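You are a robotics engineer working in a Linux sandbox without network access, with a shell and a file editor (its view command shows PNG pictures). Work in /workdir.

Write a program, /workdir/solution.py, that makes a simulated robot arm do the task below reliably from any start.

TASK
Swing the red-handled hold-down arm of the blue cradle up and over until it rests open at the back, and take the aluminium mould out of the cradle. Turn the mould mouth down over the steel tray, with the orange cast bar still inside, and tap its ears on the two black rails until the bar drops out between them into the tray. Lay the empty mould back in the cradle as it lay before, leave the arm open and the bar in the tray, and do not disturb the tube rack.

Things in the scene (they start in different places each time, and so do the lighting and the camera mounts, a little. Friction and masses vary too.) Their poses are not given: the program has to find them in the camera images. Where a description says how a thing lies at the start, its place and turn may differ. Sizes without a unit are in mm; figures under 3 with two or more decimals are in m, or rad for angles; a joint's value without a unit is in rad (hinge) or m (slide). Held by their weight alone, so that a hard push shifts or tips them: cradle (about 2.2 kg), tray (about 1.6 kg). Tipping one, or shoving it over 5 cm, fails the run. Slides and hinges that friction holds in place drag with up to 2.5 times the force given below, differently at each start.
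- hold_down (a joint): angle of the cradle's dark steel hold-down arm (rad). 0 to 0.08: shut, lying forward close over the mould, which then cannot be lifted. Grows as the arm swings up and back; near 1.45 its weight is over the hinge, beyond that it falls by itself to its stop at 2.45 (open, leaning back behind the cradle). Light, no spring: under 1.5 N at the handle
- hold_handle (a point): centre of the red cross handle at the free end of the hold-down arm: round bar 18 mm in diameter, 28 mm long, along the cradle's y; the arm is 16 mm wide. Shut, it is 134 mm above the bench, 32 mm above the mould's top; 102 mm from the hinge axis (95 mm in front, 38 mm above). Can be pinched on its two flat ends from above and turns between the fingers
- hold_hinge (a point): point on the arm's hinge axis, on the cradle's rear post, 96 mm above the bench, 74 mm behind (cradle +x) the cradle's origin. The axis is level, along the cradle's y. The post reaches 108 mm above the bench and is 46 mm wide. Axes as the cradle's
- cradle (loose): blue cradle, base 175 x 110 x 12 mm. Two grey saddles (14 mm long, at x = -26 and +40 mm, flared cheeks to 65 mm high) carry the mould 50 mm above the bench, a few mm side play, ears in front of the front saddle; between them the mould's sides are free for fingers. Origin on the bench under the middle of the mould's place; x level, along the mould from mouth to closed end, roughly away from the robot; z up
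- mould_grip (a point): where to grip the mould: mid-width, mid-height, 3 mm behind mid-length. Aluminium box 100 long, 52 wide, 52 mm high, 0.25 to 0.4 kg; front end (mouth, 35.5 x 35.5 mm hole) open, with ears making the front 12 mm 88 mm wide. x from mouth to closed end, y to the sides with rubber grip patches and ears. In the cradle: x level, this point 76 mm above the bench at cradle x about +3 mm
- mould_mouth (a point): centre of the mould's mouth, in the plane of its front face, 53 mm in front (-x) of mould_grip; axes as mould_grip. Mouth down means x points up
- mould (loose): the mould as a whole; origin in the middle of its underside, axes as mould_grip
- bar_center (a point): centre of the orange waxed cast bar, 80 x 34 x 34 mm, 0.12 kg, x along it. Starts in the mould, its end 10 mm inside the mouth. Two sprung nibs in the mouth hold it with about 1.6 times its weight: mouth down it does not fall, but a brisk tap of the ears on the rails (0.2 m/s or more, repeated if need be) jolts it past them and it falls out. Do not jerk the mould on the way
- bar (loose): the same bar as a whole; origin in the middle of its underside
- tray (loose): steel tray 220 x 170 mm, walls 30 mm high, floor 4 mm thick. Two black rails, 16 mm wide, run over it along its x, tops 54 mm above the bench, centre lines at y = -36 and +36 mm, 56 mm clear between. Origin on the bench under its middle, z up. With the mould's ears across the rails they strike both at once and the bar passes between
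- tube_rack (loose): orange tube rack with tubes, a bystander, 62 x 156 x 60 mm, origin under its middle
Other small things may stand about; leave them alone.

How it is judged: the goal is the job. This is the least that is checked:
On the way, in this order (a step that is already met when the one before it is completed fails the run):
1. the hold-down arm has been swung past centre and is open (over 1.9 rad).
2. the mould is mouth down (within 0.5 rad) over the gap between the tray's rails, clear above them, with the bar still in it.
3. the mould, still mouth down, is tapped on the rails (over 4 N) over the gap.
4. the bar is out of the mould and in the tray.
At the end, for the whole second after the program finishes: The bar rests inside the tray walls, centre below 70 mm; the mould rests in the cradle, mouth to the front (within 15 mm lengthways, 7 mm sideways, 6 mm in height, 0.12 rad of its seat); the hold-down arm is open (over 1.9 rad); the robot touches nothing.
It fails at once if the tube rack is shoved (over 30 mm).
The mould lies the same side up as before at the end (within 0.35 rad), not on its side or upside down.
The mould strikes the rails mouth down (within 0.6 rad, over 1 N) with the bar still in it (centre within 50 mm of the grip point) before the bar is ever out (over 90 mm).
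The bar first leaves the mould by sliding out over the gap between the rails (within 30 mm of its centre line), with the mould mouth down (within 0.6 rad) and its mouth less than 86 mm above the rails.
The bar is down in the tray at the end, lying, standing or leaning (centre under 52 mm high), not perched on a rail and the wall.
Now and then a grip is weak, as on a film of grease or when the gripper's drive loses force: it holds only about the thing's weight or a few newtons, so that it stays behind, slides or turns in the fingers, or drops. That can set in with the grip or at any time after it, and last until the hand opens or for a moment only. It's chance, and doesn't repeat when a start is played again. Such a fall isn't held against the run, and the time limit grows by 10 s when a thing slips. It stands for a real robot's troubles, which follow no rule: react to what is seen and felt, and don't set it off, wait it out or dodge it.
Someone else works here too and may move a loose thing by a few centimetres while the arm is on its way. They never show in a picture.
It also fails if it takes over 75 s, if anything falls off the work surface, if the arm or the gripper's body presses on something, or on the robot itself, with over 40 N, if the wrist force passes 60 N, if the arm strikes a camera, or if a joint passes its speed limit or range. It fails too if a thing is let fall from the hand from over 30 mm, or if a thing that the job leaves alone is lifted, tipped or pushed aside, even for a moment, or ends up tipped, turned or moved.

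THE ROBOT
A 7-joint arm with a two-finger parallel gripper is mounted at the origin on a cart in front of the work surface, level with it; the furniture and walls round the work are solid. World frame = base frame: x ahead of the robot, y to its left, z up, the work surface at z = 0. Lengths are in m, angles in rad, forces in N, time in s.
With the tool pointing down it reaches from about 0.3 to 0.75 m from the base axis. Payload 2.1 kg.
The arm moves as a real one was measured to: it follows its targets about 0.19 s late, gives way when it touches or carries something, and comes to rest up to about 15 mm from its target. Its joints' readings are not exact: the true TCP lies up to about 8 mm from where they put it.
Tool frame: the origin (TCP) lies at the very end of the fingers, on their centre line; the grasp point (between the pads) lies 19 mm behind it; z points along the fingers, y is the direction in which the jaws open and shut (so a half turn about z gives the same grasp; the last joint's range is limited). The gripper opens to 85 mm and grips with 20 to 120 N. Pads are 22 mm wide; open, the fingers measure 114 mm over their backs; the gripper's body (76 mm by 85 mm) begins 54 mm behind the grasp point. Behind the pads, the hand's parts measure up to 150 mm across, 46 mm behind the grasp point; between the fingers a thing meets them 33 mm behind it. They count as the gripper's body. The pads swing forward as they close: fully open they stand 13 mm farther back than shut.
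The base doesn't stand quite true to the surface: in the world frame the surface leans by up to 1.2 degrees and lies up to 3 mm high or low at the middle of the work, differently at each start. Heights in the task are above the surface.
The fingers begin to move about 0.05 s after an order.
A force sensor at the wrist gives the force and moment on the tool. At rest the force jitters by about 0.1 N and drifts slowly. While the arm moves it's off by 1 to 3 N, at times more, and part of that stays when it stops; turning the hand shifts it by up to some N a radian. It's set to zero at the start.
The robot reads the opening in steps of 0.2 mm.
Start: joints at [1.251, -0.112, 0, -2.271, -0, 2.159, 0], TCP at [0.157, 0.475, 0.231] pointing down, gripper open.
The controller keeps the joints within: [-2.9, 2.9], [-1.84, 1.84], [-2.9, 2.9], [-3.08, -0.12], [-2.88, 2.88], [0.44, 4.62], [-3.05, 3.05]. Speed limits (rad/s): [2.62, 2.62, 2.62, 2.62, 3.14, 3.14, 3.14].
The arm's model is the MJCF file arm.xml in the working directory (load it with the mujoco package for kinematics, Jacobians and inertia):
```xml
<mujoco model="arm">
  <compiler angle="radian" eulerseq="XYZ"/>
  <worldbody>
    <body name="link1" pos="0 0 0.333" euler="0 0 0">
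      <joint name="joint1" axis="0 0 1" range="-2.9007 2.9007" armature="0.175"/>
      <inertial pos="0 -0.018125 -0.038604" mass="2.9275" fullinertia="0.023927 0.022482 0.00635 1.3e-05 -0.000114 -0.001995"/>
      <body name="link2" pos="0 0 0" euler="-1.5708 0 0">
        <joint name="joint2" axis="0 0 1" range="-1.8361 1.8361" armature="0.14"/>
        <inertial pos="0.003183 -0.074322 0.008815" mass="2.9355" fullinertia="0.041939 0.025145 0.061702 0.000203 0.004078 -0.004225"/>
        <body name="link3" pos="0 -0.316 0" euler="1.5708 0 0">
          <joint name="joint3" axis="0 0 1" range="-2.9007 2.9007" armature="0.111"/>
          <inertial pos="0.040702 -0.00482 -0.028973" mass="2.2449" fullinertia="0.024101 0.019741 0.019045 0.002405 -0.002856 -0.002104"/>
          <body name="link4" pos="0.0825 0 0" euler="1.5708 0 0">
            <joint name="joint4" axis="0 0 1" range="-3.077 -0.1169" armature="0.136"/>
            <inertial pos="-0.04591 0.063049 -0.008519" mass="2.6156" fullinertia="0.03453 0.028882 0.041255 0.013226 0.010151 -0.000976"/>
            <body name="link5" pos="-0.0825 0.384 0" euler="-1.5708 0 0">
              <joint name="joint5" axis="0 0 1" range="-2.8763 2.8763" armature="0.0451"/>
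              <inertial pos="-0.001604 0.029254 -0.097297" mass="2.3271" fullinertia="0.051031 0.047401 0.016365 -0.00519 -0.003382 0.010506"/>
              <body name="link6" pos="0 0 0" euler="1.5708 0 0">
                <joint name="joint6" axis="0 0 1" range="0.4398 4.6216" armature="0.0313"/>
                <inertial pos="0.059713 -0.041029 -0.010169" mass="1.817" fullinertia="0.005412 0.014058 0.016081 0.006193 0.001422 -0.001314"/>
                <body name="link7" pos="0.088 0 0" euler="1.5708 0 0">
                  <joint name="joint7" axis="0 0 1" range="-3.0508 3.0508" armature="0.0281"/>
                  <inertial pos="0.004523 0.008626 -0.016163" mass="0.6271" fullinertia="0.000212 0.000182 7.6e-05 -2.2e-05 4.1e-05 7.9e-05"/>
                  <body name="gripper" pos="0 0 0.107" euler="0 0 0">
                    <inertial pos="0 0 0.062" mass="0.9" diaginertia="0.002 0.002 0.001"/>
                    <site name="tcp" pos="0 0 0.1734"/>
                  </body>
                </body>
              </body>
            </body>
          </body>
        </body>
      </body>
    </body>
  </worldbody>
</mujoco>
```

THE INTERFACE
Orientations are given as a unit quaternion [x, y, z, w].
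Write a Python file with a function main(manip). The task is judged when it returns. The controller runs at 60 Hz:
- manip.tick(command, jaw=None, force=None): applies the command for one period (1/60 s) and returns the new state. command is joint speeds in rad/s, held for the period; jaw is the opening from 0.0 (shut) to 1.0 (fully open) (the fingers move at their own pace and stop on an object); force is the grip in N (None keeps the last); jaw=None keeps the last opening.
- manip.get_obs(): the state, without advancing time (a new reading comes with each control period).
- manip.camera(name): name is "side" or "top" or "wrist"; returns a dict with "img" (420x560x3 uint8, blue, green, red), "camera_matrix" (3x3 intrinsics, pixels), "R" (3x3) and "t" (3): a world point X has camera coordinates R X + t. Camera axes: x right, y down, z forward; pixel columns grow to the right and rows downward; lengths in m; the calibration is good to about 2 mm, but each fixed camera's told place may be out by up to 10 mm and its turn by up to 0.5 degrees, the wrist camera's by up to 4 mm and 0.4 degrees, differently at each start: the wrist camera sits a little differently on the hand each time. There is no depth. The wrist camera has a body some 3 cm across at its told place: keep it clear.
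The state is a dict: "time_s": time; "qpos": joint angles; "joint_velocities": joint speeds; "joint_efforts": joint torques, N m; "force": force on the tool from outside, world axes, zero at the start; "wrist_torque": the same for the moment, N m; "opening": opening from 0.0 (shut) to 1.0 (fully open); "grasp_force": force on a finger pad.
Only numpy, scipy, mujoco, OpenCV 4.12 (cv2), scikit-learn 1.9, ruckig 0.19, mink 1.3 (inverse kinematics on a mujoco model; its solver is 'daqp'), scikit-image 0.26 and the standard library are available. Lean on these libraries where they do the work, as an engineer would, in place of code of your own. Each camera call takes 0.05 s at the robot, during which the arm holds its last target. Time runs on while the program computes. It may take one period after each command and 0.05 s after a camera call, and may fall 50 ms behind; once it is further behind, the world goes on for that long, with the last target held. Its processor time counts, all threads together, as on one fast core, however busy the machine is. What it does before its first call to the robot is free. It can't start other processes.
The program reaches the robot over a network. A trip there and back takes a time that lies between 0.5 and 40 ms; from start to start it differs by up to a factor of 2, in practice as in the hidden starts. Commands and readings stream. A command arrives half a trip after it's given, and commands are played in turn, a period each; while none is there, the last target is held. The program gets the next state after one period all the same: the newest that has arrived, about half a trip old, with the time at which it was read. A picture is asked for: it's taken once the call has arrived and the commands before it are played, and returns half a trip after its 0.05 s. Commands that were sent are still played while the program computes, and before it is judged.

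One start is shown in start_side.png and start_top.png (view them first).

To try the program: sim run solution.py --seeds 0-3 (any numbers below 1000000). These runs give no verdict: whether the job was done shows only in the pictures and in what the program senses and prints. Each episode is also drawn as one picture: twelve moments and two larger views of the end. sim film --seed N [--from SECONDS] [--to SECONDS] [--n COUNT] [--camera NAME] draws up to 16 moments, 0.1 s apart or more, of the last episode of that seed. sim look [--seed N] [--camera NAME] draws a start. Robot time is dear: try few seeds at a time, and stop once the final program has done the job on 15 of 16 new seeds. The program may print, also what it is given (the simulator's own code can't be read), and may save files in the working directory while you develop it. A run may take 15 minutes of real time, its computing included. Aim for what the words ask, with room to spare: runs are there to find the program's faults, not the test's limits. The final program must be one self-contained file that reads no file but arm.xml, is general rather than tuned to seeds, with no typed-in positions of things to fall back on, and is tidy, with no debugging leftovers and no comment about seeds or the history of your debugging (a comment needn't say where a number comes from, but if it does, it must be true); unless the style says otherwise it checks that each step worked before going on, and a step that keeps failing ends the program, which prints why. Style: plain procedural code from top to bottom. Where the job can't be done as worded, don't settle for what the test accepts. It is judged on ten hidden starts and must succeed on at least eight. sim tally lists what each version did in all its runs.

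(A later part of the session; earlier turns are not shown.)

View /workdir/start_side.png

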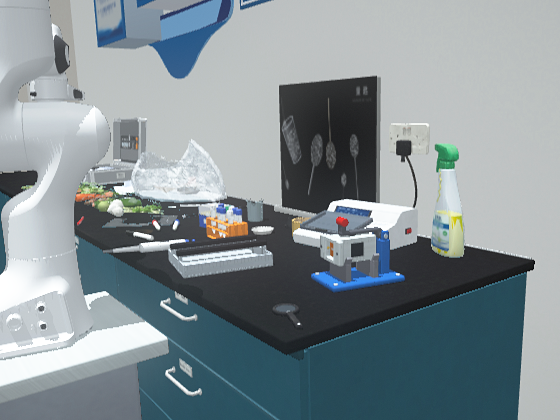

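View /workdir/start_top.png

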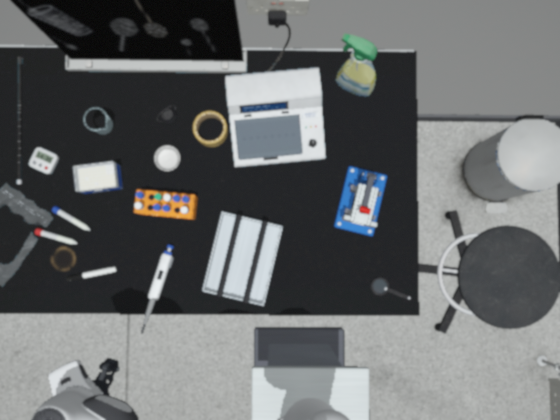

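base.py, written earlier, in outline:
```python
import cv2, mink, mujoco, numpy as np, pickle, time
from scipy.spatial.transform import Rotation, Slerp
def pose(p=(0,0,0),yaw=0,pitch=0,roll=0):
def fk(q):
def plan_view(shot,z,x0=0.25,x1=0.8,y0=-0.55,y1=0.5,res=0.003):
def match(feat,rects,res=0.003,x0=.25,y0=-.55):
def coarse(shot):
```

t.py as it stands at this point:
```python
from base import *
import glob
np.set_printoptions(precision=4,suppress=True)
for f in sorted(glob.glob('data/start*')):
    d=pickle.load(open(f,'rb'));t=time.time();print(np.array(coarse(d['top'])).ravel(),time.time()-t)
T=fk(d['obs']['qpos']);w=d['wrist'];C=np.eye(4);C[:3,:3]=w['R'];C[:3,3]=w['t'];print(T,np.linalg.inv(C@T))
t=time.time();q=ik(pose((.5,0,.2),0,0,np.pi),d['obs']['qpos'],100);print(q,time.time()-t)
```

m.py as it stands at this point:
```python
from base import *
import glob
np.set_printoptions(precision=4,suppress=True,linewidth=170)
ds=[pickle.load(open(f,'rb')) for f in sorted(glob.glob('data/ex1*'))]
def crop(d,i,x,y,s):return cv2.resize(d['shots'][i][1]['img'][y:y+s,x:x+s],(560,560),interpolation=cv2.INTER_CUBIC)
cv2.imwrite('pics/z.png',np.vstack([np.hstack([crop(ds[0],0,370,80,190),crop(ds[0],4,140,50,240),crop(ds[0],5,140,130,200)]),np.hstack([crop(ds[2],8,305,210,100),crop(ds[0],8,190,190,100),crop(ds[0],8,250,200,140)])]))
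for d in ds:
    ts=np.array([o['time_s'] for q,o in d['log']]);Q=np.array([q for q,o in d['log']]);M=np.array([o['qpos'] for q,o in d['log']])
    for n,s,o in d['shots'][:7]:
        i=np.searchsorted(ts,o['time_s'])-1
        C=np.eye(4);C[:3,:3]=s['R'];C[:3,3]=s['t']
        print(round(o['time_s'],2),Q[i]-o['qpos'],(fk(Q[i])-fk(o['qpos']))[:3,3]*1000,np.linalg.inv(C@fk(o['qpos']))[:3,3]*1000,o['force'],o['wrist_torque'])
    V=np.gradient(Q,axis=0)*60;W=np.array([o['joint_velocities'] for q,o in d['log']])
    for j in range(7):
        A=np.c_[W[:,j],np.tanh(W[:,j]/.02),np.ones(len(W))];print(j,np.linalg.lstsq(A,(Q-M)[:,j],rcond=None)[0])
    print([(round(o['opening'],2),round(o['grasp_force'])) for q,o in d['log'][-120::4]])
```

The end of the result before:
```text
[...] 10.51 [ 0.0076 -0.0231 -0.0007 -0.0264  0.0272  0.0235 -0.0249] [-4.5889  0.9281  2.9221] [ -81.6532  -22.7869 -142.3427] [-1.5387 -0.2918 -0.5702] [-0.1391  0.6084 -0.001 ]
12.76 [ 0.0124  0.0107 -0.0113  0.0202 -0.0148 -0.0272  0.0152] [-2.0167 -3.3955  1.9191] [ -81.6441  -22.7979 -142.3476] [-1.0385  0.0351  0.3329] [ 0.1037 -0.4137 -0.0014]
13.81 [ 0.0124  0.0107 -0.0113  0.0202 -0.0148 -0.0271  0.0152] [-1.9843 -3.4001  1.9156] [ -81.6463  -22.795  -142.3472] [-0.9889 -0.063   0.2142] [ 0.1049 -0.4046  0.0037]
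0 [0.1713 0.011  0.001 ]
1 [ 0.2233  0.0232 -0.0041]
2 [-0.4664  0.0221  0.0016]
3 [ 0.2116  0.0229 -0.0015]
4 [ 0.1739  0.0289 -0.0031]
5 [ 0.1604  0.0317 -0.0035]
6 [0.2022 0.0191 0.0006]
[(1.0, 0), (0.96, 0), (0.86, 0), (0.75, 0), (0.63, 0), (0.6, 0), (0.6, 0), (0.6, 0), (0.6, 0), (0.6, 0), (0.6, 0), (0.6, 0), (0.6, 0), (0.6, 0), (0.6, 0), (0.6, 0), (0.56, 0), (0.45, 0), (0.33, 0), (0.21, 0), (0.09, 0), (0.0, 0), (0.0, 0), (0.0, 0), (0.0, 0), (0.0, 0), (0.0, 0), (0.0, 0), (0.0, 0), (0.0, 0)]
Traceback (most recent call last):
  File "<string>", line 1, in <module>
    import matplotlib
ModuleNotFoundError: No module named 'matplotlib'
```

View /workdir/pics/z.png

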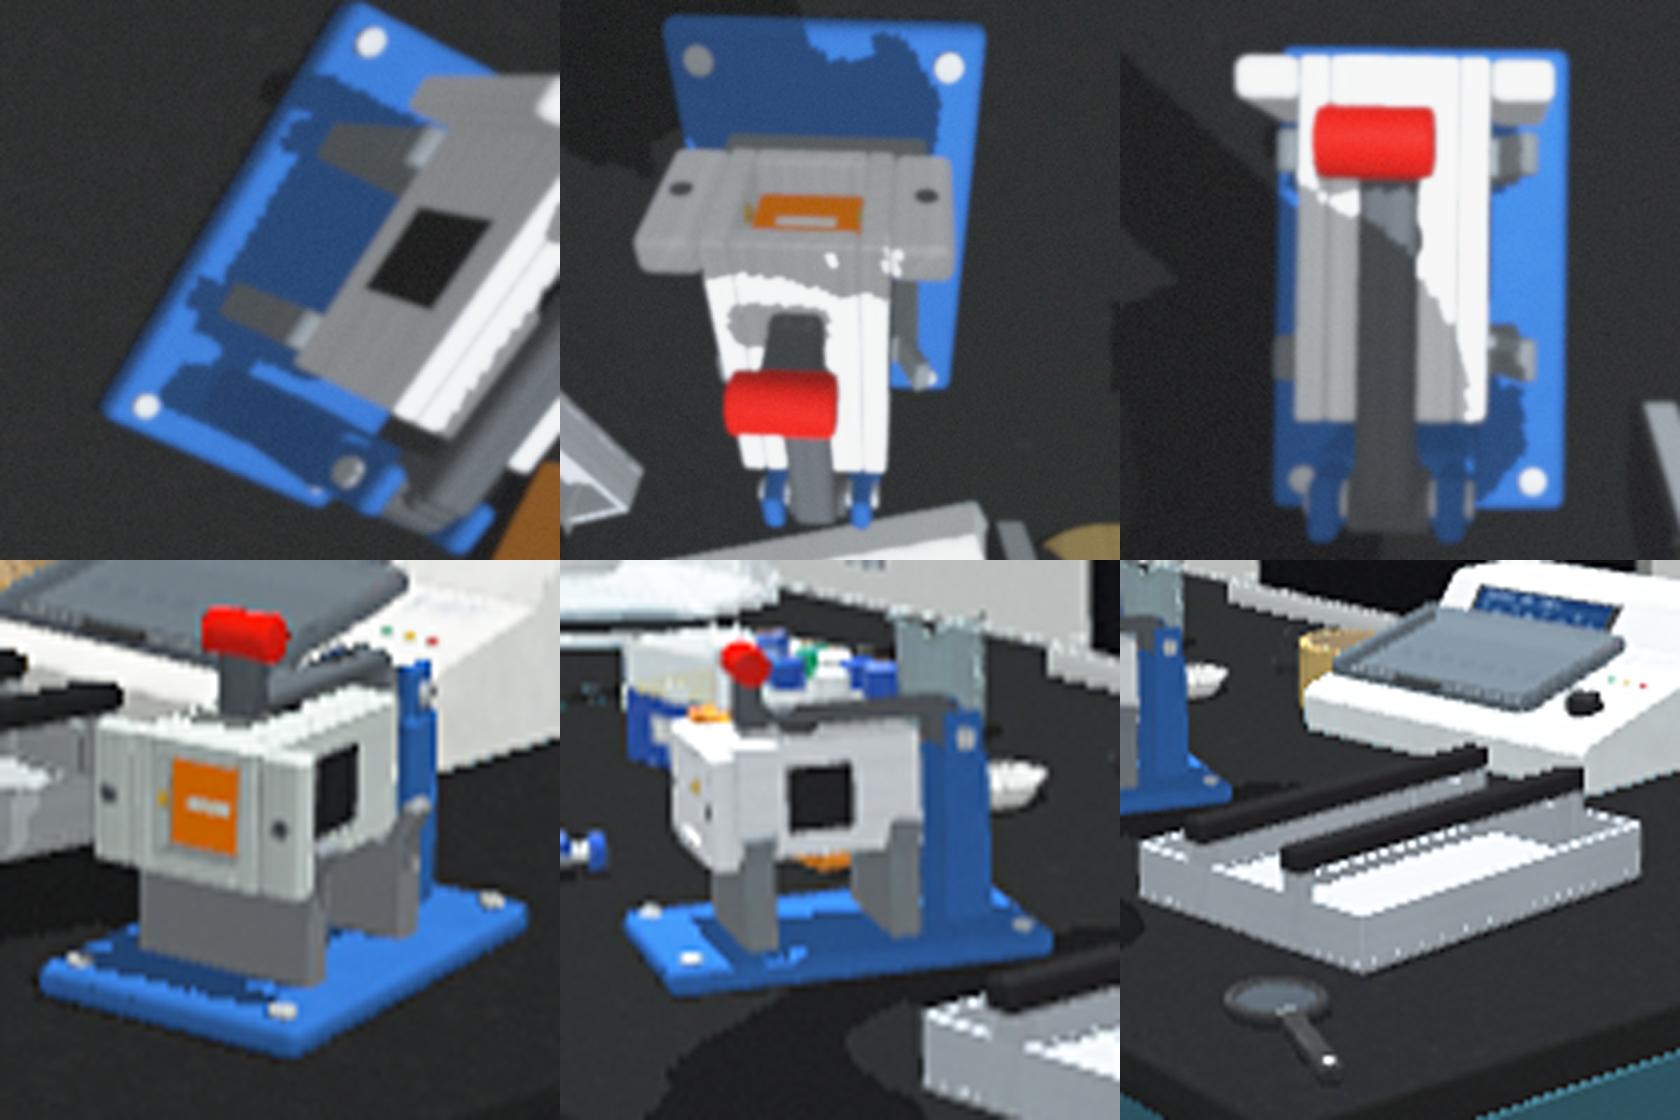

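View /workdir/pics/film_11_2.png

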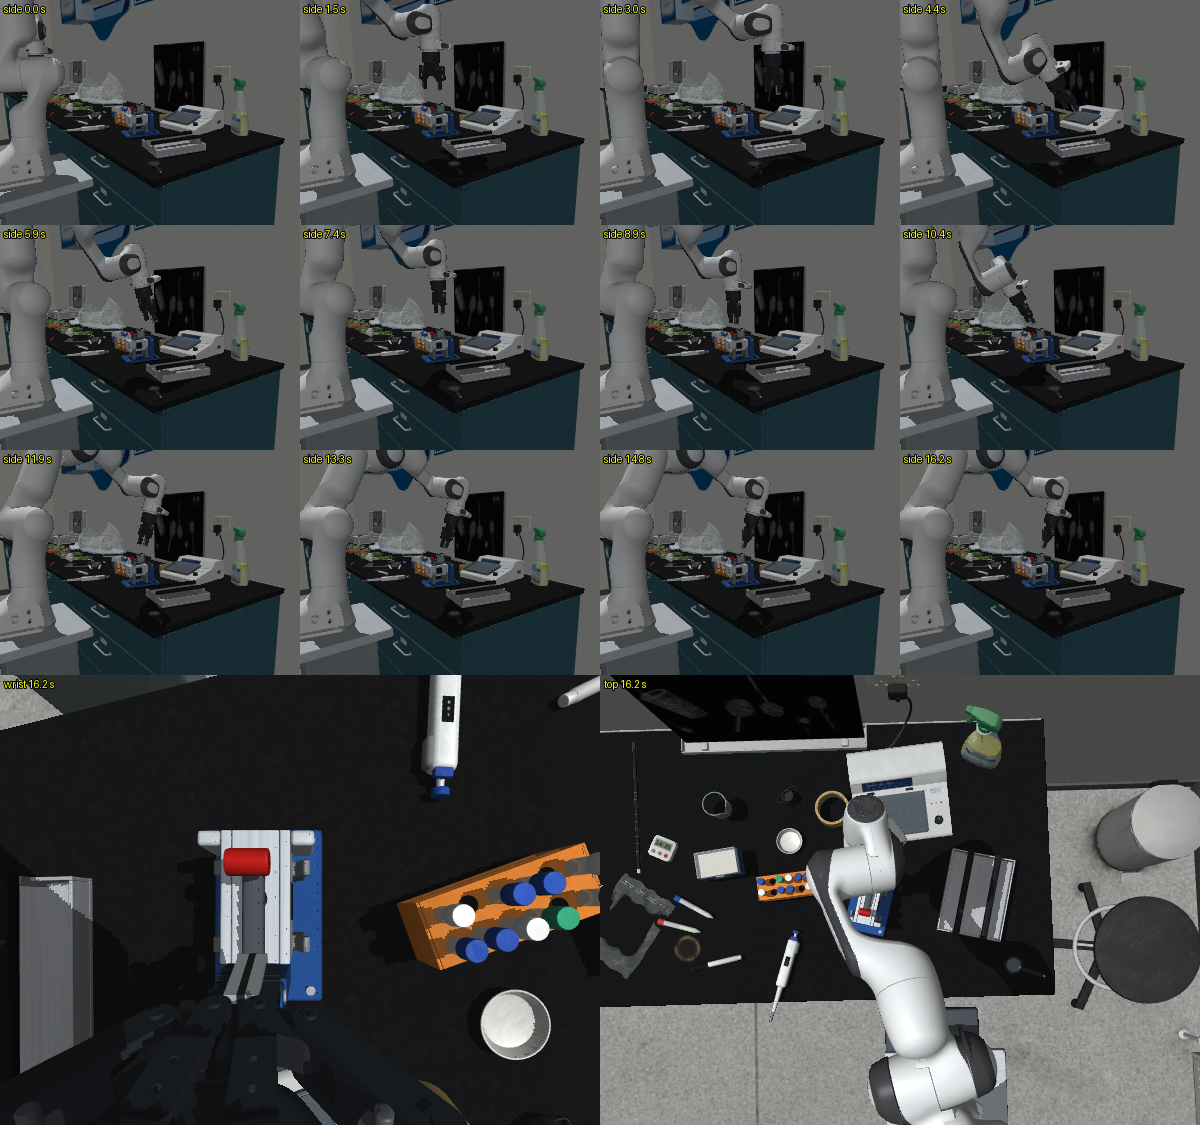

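```bash
cd /workdir; cat > vis.py <<'E'
from base import *
import itertools
inv=np.linalg.inv
def apply(T, points):
    return np.asarray(points) @ T[:3, :3].T + T[:3, 3]

def shifts(twists):
    twists = np.atleast_2d(twists)
    T = np.tile(np.eye(4), (len(twists), 1, 1))
    T[:, :3, :3] = Rotation.from_rotvec(twists[:, 3:]).as_matrix()
    T[:, :3, 3] = twists[:, :3]
    return T

def make_shape(tone, boxes, screens=(), spacing=6):
    rows = []
    for *span, contrast in boxes:
        span = np.reshape(span, (3, 2))
        for along, i, j in itertools.product(range(3), (0, 1), (0, 1)):
            a, b = (along + 1) % 3, (along + 2) % 3
            count = max(1, round(np.ptp(span[along]) / spacing))
            for s in (np.arange(count) + 0.5) / count:
                point = np.zeros(3)
                point[[along, a, b]] = np.interp(s, (0, 1), span[along]), span[a, i], span[b, j]
                rows.append([*point / 1000, *np.eye(3)[a] * (2 * i - 1), *np.eye(3)[b] * (2 * j - 1), contrast])
    solids = np.reshape([box[:6] for box in (*boxes, *screens)], (-1, 3, 2)) / 1000
    return {"tone": tone, "edges": np.array(rows), "solids": solids}

def project(shot, points):
    seen = points @ shot["P"][:, :3].T + shot["P"][:, 3]
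    return seen[..., :2] / np.maximum(seen[..., 2:], 1e-3)

def prep(shot):
    shot["P"] = shot["camera_matrix"] @ np.column_stack([shot["R"], shot["t"]])
    shot["eye"] = -shot["R"].T @ shot["t"]
    blue, green, red = cv2.split(cv2.GaussianBlur(shot["img"].astype(np.float32), (0, 0), 0.7))
    shot["blue"] = np.maximum(blue - red, 0)
    shot["grey"] = np.minimum(blue, red)
    shot["clear"]=np.ones(blue.shape,np.uint8)
    return shot

def visible_edges(shape, T, shot):
    point, a, b, contrast = np.split(shape["edges"], [3, 6, 9], axis=1)
    ray = apply(inv(T), shot["eye"]) - point
    sees_a, sees_b = (ray * a).sum(1) > 0, (ray * b).sum(1) > 0
    keep = np.where(contrast[:, 0] == 0, sees_a | sees_b, sees_a ^ sees_b)
    start = point + 2e-4 * (a + b)
    cuts = (shape["solids"] - start[:, None, :, None]) / (ray[:, None, :, None] + 1e-12)
    keep &= ~(np.maximum(cuts.min(3).max(2), 0) < cuts.max(3).min(2)).any(1)
    touching = (np.abs(point[:, None] - shape["solids"].mean(2)) < np.ptp(shape["solids"], axis=2) / 2 + 1e-4).all(2)
    keep &= touching.sum(1) == 1
    tangent = np.cross(a, b) * np.where(sees_a, 1, -1)[:, None] * np.where(contrast < 0, -1, 1)
    return point[keep], tangent[keep], contrast[keep, 0] != 0

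def edge_pixels(shot, poses, points, tangents):
    P = (shot["P"] @ poses).astype(np.float32)
    seen = P[:, :, :3] @ points.T.astype(np.float32) + P[:, :, 3:]
    along = P[:, :, :3] @ tangents.T.astype(np.float32)
    depth = np.maximum(seen[:, 2], 1e-3)
    u, v = seen[:, 0] / depth, seen[:, 1] / depth
    return u, v, np.arctan2(u * along[:, 2] - along[:, 0], along[:, 1] - v * along[:, 2])

BINS=16
def edge_distances(shot, tone):
    key = tone + " distances"
    if key not in shot:
        gx, gy = cv2.spatialGradient(shot[tone].astype(np.uint8))
        rows, cols = np.nonzero((cv2.Canny(gx, gy, 20, 40, L2gradient=True) > 0) & (shot["clear"] > 0))
        angle = np.arctan2(gy[rows, cols], gx[rows, cols])
        maps = []
        for k in range(BINS):
            fits = np.cos(angle - 2 * np.pi * k / BINS) > np.cos(0.33)
            blank = np.ones(gx.shape, np.uint8)
            blank[rows[fits], cols[fits]] = 0
            maps.append(cv2.distanceTransform(blank, cv2.DIST_L1, 3, dstType=cv2.CV_8U))
        maps = np.array(maps)
        maps[:, [0, -1]] = maps[:, :, [0, -1]] = 255
        shot[key] = np.array([np.minimum(maps, np.roll(maps, BINS // 2, 0)), maps])
    return shot[key]

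def mismatch(shape, poses, shots, edges, reach):
    costs = []
    for shot, (points, tangents, signed) in zip(shots, edges):
        maps = edge_distances(shot, shape["tone"])
        u, v, angle = edge_pixels(shot, poses, points[::2], tangents[::2])
        gap = maps[signed[::2].astype(int), np.rint(angle * BINS / (2 * np.pi)).astype(int) % BINS,
                   np.clip(v + 0.5, 0, maps.shape[2] - 1).astype(int), np.clip(u + 0.5, 0, maps.shape[3] - 1).astype(int)]
        costs.append(np.minimum(gap, reach))
    return np.hstack(costs).mean(1) / reach

def refine(shape, T, shots, spread):
    free = np.flatnonzero(spread)
    nudges = shifts(np.vstack([np.zeros(6), 1e-3 * np.eye(6)[free]]))
    steps = np.arange(-6, 7, dtype=np.float32)
    edges = [visible_edges(shape, T, shot) for shot in shots]
    for tolerance in (4, 3, 2, 1.5, 1, 1):
        slopes, gaps, shown = [], [], 0
        for shot, (points, tangents, signed) in zip(shots, edges):
            u, v, angle = edge_pixels(shot, T @ nudges, points, tangents)
            nx, ny = np.cos(angle[0]), np.sin(angle[0])
            cols, rows = u[0, :, None] + nx[:, None] * steps, v[0, :, None] + ny[:, None] * steps
            clear = cv2.remap(shot["clear"], cols, rows, cv2.INTER_NEAREST).all(1)
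            rise = np.gradient(cv2.remap(shot[shape["tone"]], cols, rows, cv2.INTER_LINEAR), axis=1)
            rise = np.where(signed[:, None], rise, np.abs(rise))
            before, here, after = rise[:, :-2], rise[:, 1:-1], rise[:, 2:]
            peak = (here > before) & (here >= after) & (here > np.maximum(2.5, 0.35 * here.max(1, keepdims=True)))
            place = np.where(peak, steps[1:-1] + (after - before) / np.maximum(2 * (2 * here - before - after), 1e-3), np.inf)
            gap = place[np.arange(len(place)), np.abs(place).argmin(1)]
            found = clear & np.isfinite(gap)
            slopes.append((((u[1:] - u[0]) * nx + (v[1:] - v[0]) * ny) / 1e-3).T[found])
            gaps.append(gap[found])
            shown += clear.sum()
        slope, gap = np.vstack(slopes), np.concatenate(gaps)
        weighted = slope.T / (1 + (gap / tolerance) ** 2) ** 2
        twist = np.zeros(6)
        twist[free] = np.linalg.solve(weighted @ slope + np.diag((6 / spread[free]) ** 2), weighted @ gap)
        T = T @ shifts(twist)[0]
    hits = np.exp(-(gap / 1.5) ** 2).sum()
    return T, hits / max(shown, 40)

RNG=np.random.default_rng(0)
def locate(shape, guess, shots, spread, count=1500):
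    spread = np.array(spread, float)
    edges = [visible_edges(shape, guess, shot) for shot in shots]
    twists = RNG.uniform(-1, 1, (count, 6)) * spread
    twists[0] = 0
    for reach, scale in ((20, 0.2), (12, 0.12), (8, 0.07), (5, 0.04), (4, 0)):
        best = twists[np.argsort(mismatch(shape, guess @ shifts(twists), shots, edges, reach))[:count // 50]]
        twists = np.vstack([best, np.repeat(best, 20, 0) + RNG.normal(size=(20 * len(best), 6)) * spread * scale])
    return max((refine(shape, T, shots, spread) for T in (guess, *guess @ shifts(best[:2]))), key=lambda fit: fit[1])

CRADLE=make_shape("blue",[(-75.5,99.5,-55,55,0,12,1)],[(-50,50,-26,26,50,102),(-50,-38,-44,44,50,102),(-33,-19,-38,38,13,65),(33,47,-38,38,13,65),(56,86,-23,23,13,108)])
TRAY=make_shape("grey",[(-110,110,-85,85,0,30,1),(-110,110,28,44,42,54,-1),(-110,110,-44,-28,42,54,-1)],spacing=9)
MOULD=make_shape("grey",[(-53,47,-26,26,-26,26,0),(-53,-41,26,44,-26,26,0),(-53,-41,-44,-26,-26,26,0),(-15,15,-26.3,26.3,-15,15,0)],spacing=4)
def draw(im,shape,T,shot,col,k=2):
    p,t,s=visible_edges(shape,T,shot);u,v,a=edge_pixels(shot,T[None],p,t)
    for x,y,b in zip(u[0],v[0],a[0]):
        if abs(x)+abs(y)<5000:cv2.circle(im,(int((x+.5)*k),int((y+.5)*k)),1,col,-1)
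E
cat > t.py <<'E'
from vis import *
import glob
np.set_printoptions(precision=1,suppress=True,linewidth=170)
def s(T):return np.r_[T[:3,3],Rotation.from_matrix(T[:3,:3]).as_rotvec()]*1000
ims=[]
for f in sorted(glob.glob('data/ex1*')):
    d=pickle.load(open(f,'rb'));c,t=d['c'],d['t'];C=pose((c[1],c[2],0),c[3])@pose((-.012,0,0));Y=pose((t[1],t[2],0),t[3])
    print(f,s(C),s(Y));rays=[]
    for i,(n,sh,o) in enumerate(d['shots'][:6]):
        t0=time.time();prep(sh);im=cv2.resize(sh['img'],None,fx=2,fy=2)
        if i<2:
            T,q=locate(TRAY,Y,[sh],(.05,.05,.012,0,0,.25));draw(im,TRAY,T,sh,(0,0,255));print('tray',s(T),q,time.time()-t0)
        else:
            T,q=locate(CRADLE,C,[sh],(.05,.05,.012,0,0,.25));draw(im,CRADLE,T,sh,(0,0,255))
            M,r=locate(MOULD,T@pose((.003,0,.076)),[sh],(.012,.006,.006,0,0,.06));draw(im,MOULD,M,sh,(0,255,0));print('cradle',s(T),round(q,2),s(inv(T)@M),s(M),round(r,2),time.time()-t0)
            b,g,r=cv2.split(sh['img'].astype(float));m=(r>2*g)&(r>2*b)&(r>70)&(g<1.4*b+5);ys,xs=np.nonzero(m);ray=sh['R'].T@inv(sh['camera_matrix'])@[xs.mean(),ys.mean(),1];ray/=np.linalg.norm(ray);rays.append((np.eye(3)-np.outer(ray,ray),sh['eye']))
            e=apply(inv(T),sh['eye']);rr=T[:3,:3].T@ray;print('    handle',(e+rr*(.134-e[2])/rr[2])*1000)
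        if i in(0,1,2,4):ims.append(im[80:640,240:720])
    print(np.linalg.solve(sum(a for a,e in rays),sum(a@e for a,e in rays))*1000)
cv2.imwrite('pics/z.png',np.vstack([np.hstack(ims[i:i+4]) for i in(0,4,8)]))
E
OMP_NUM_THREADS=1 python3 t.py
```

View /workdir/pics/z.png

```text
data/ex1_0.499_0.194.pkl [ 487.5  197.5    0.     0.     0.  -300. ] [538. -79.   0.   0.   0. 100.]
tray [538.3 -90.6   4.6   0.    0.  108.8] 0.7933890301248302 0.04382777214050293
tray [537.8 -84.2   4.9   0.    0.  111.8] 0.7208657698197798 0.040273189544677734
cradle [ 494.5  184.7    4.8    0.     0.  -296.4] 0.95 [ 0.1  0.5 75.9  0.   0.   2.3] [ 494.7  185.1   80.7    0.     0.  -294.1] 0.78 0.07272553443908691
    handle [-27.1   0.  134. ]
cradle [ 494.4  186.4    4.5    0.     0.  -294.5] 0.92 [ 0.   0.2 76.4  0.   0.   4.7] [ 494.5  186.6   80.9    0.     0.  -289.8] 0.8 0.07303762435913086
    handle [-26.9  -0.1 134. ]
cradle [ 493.5  192.7    4.5    0.     0.  -290. ] 0.95 [-0.7 -1.  78.3  0.   0.  -2.7] [ 492.5  191.9   82.8    0.     0.  -292.7] 0.73 0.06950736045837402
    handle [-24.8  -2.9 134. ]
cradle [ 493.4  181.6    2.1    0.     0.  -294.6] 0.96 [-1.   1.  75.9  0.   0.   0. ] [ 492.7  182.9   78.     0.     0.  -294.6] 0.83 0.0699472427368164
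    handle [-27.    1.2 134. ]
[469.1 193.3 137.6]
data/ex1_0.562_0.191.pkl [ 550.4  194.     0.     0.     0.  -250. ] [ 550.  -85.    0.    0.    0. -200.]
tray [ 549.1  -95.8   -1.     0.     0.  -233.1] 0.8123623391856318 0.03460526466369629
tray [ 568.8  -94.6   -3.1    0.     0.  -223.5] 0.6244136585908777 0.03529047966003418
cradle [ 553.5  180.8   -0.7    0.     0.  -256.3] 0.91 [-1.5 -0.8 75.3  0.   0.   3. ] [ 551.9  180.4   74.7    0.     0.  -253.3] 0.73 0.06226038932800293
    handle [-27.4  -1.5 134. ]
cradle [ 553.2  181.8    0.     0.     0.  -255.2] 0.9 [-1.3 -0.9 75.2  0.   0.  -1.7] [ 551.6  181.3   75.3    0.     0.  -256.9] 0.74 0.062250375747680664
    handle [-27.3  -1.4 134. ]
cradle [ 553.3  188.7   -1.     0.     0.  -243.7] 0.93 [ -2.3  -2.4  78.4   0.    0.  -14.3] [ 550.5  186.9   77.4    0.     0.  -258. ] 0.66 0.061959266662597656
    handle [-24.9  -4.9 134. ]
cradle [ 551.3  177.8   -2.3    0.     0.  -258.2] 0.84 [-2.   0.  74.9  0.   0.  -6.2] [ 549.4  178.3   72.6    0.     0.  -264.3] 0.73 0.06841254234313965
    handle [-26.6  -0.  134. ]
[526.7 187.2 133.7]
data/ex1_0.565_-0.145.pkl [ 553.4 -148.     0.     0.     0.   250. ] [544. 107.   0.   0.   0. -50.]
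tray [559.   78.3   4.    0.    0.  -50.5] 0.7605558005712365 0.035685062408447266
tray [552.6  88.2   2.3   0.    0.  -40. ] 0.7662955760955811 0.03572273254394531
cradle [ 567.  -178.1   -1.7    0.     0.   263.6] 0.94 [-2.3  1.2 78.1  0.   0.   6. ] [ 564.5 -177.5   76.4    0.     0.   269.6] 0.6 0.06279563903808594
    handle [-21.9   1.1 134. ]
cradle [ 567.9 -175.9   -3.4    0.     0.   266.1] 0.93 [-3.1  1.2 80.1  0.   0.   3.3] [ 564.5 -175.5   76.7    0.     0.   269.5] 0.7 0.06318259239196777
    handle [-21.  -0. 134.]
cradle [ 567.7 -172.1    0.1    0.     0.   267. ] 0.91 [-3.8  0.8 76.7  0.   0.   1. ] [ 563.9 -172.3   76.9    0.     0.   268. ] 0.69 0.06383395195007324
    handle [-20.6  -0.3 134. ]
cradle [ 567.  -179.7   -0.7    0.     0.   266.1] 0.7 [-2.2  1.9 77.1  0.   0.  -4.5] [ 564.4 -178.5   76.3    0.     0.   261.6] 0.62 0.07110095024108887
    handle [-22.3   1.8 134. ]
[ 544.3 -180.5  137.9]
```

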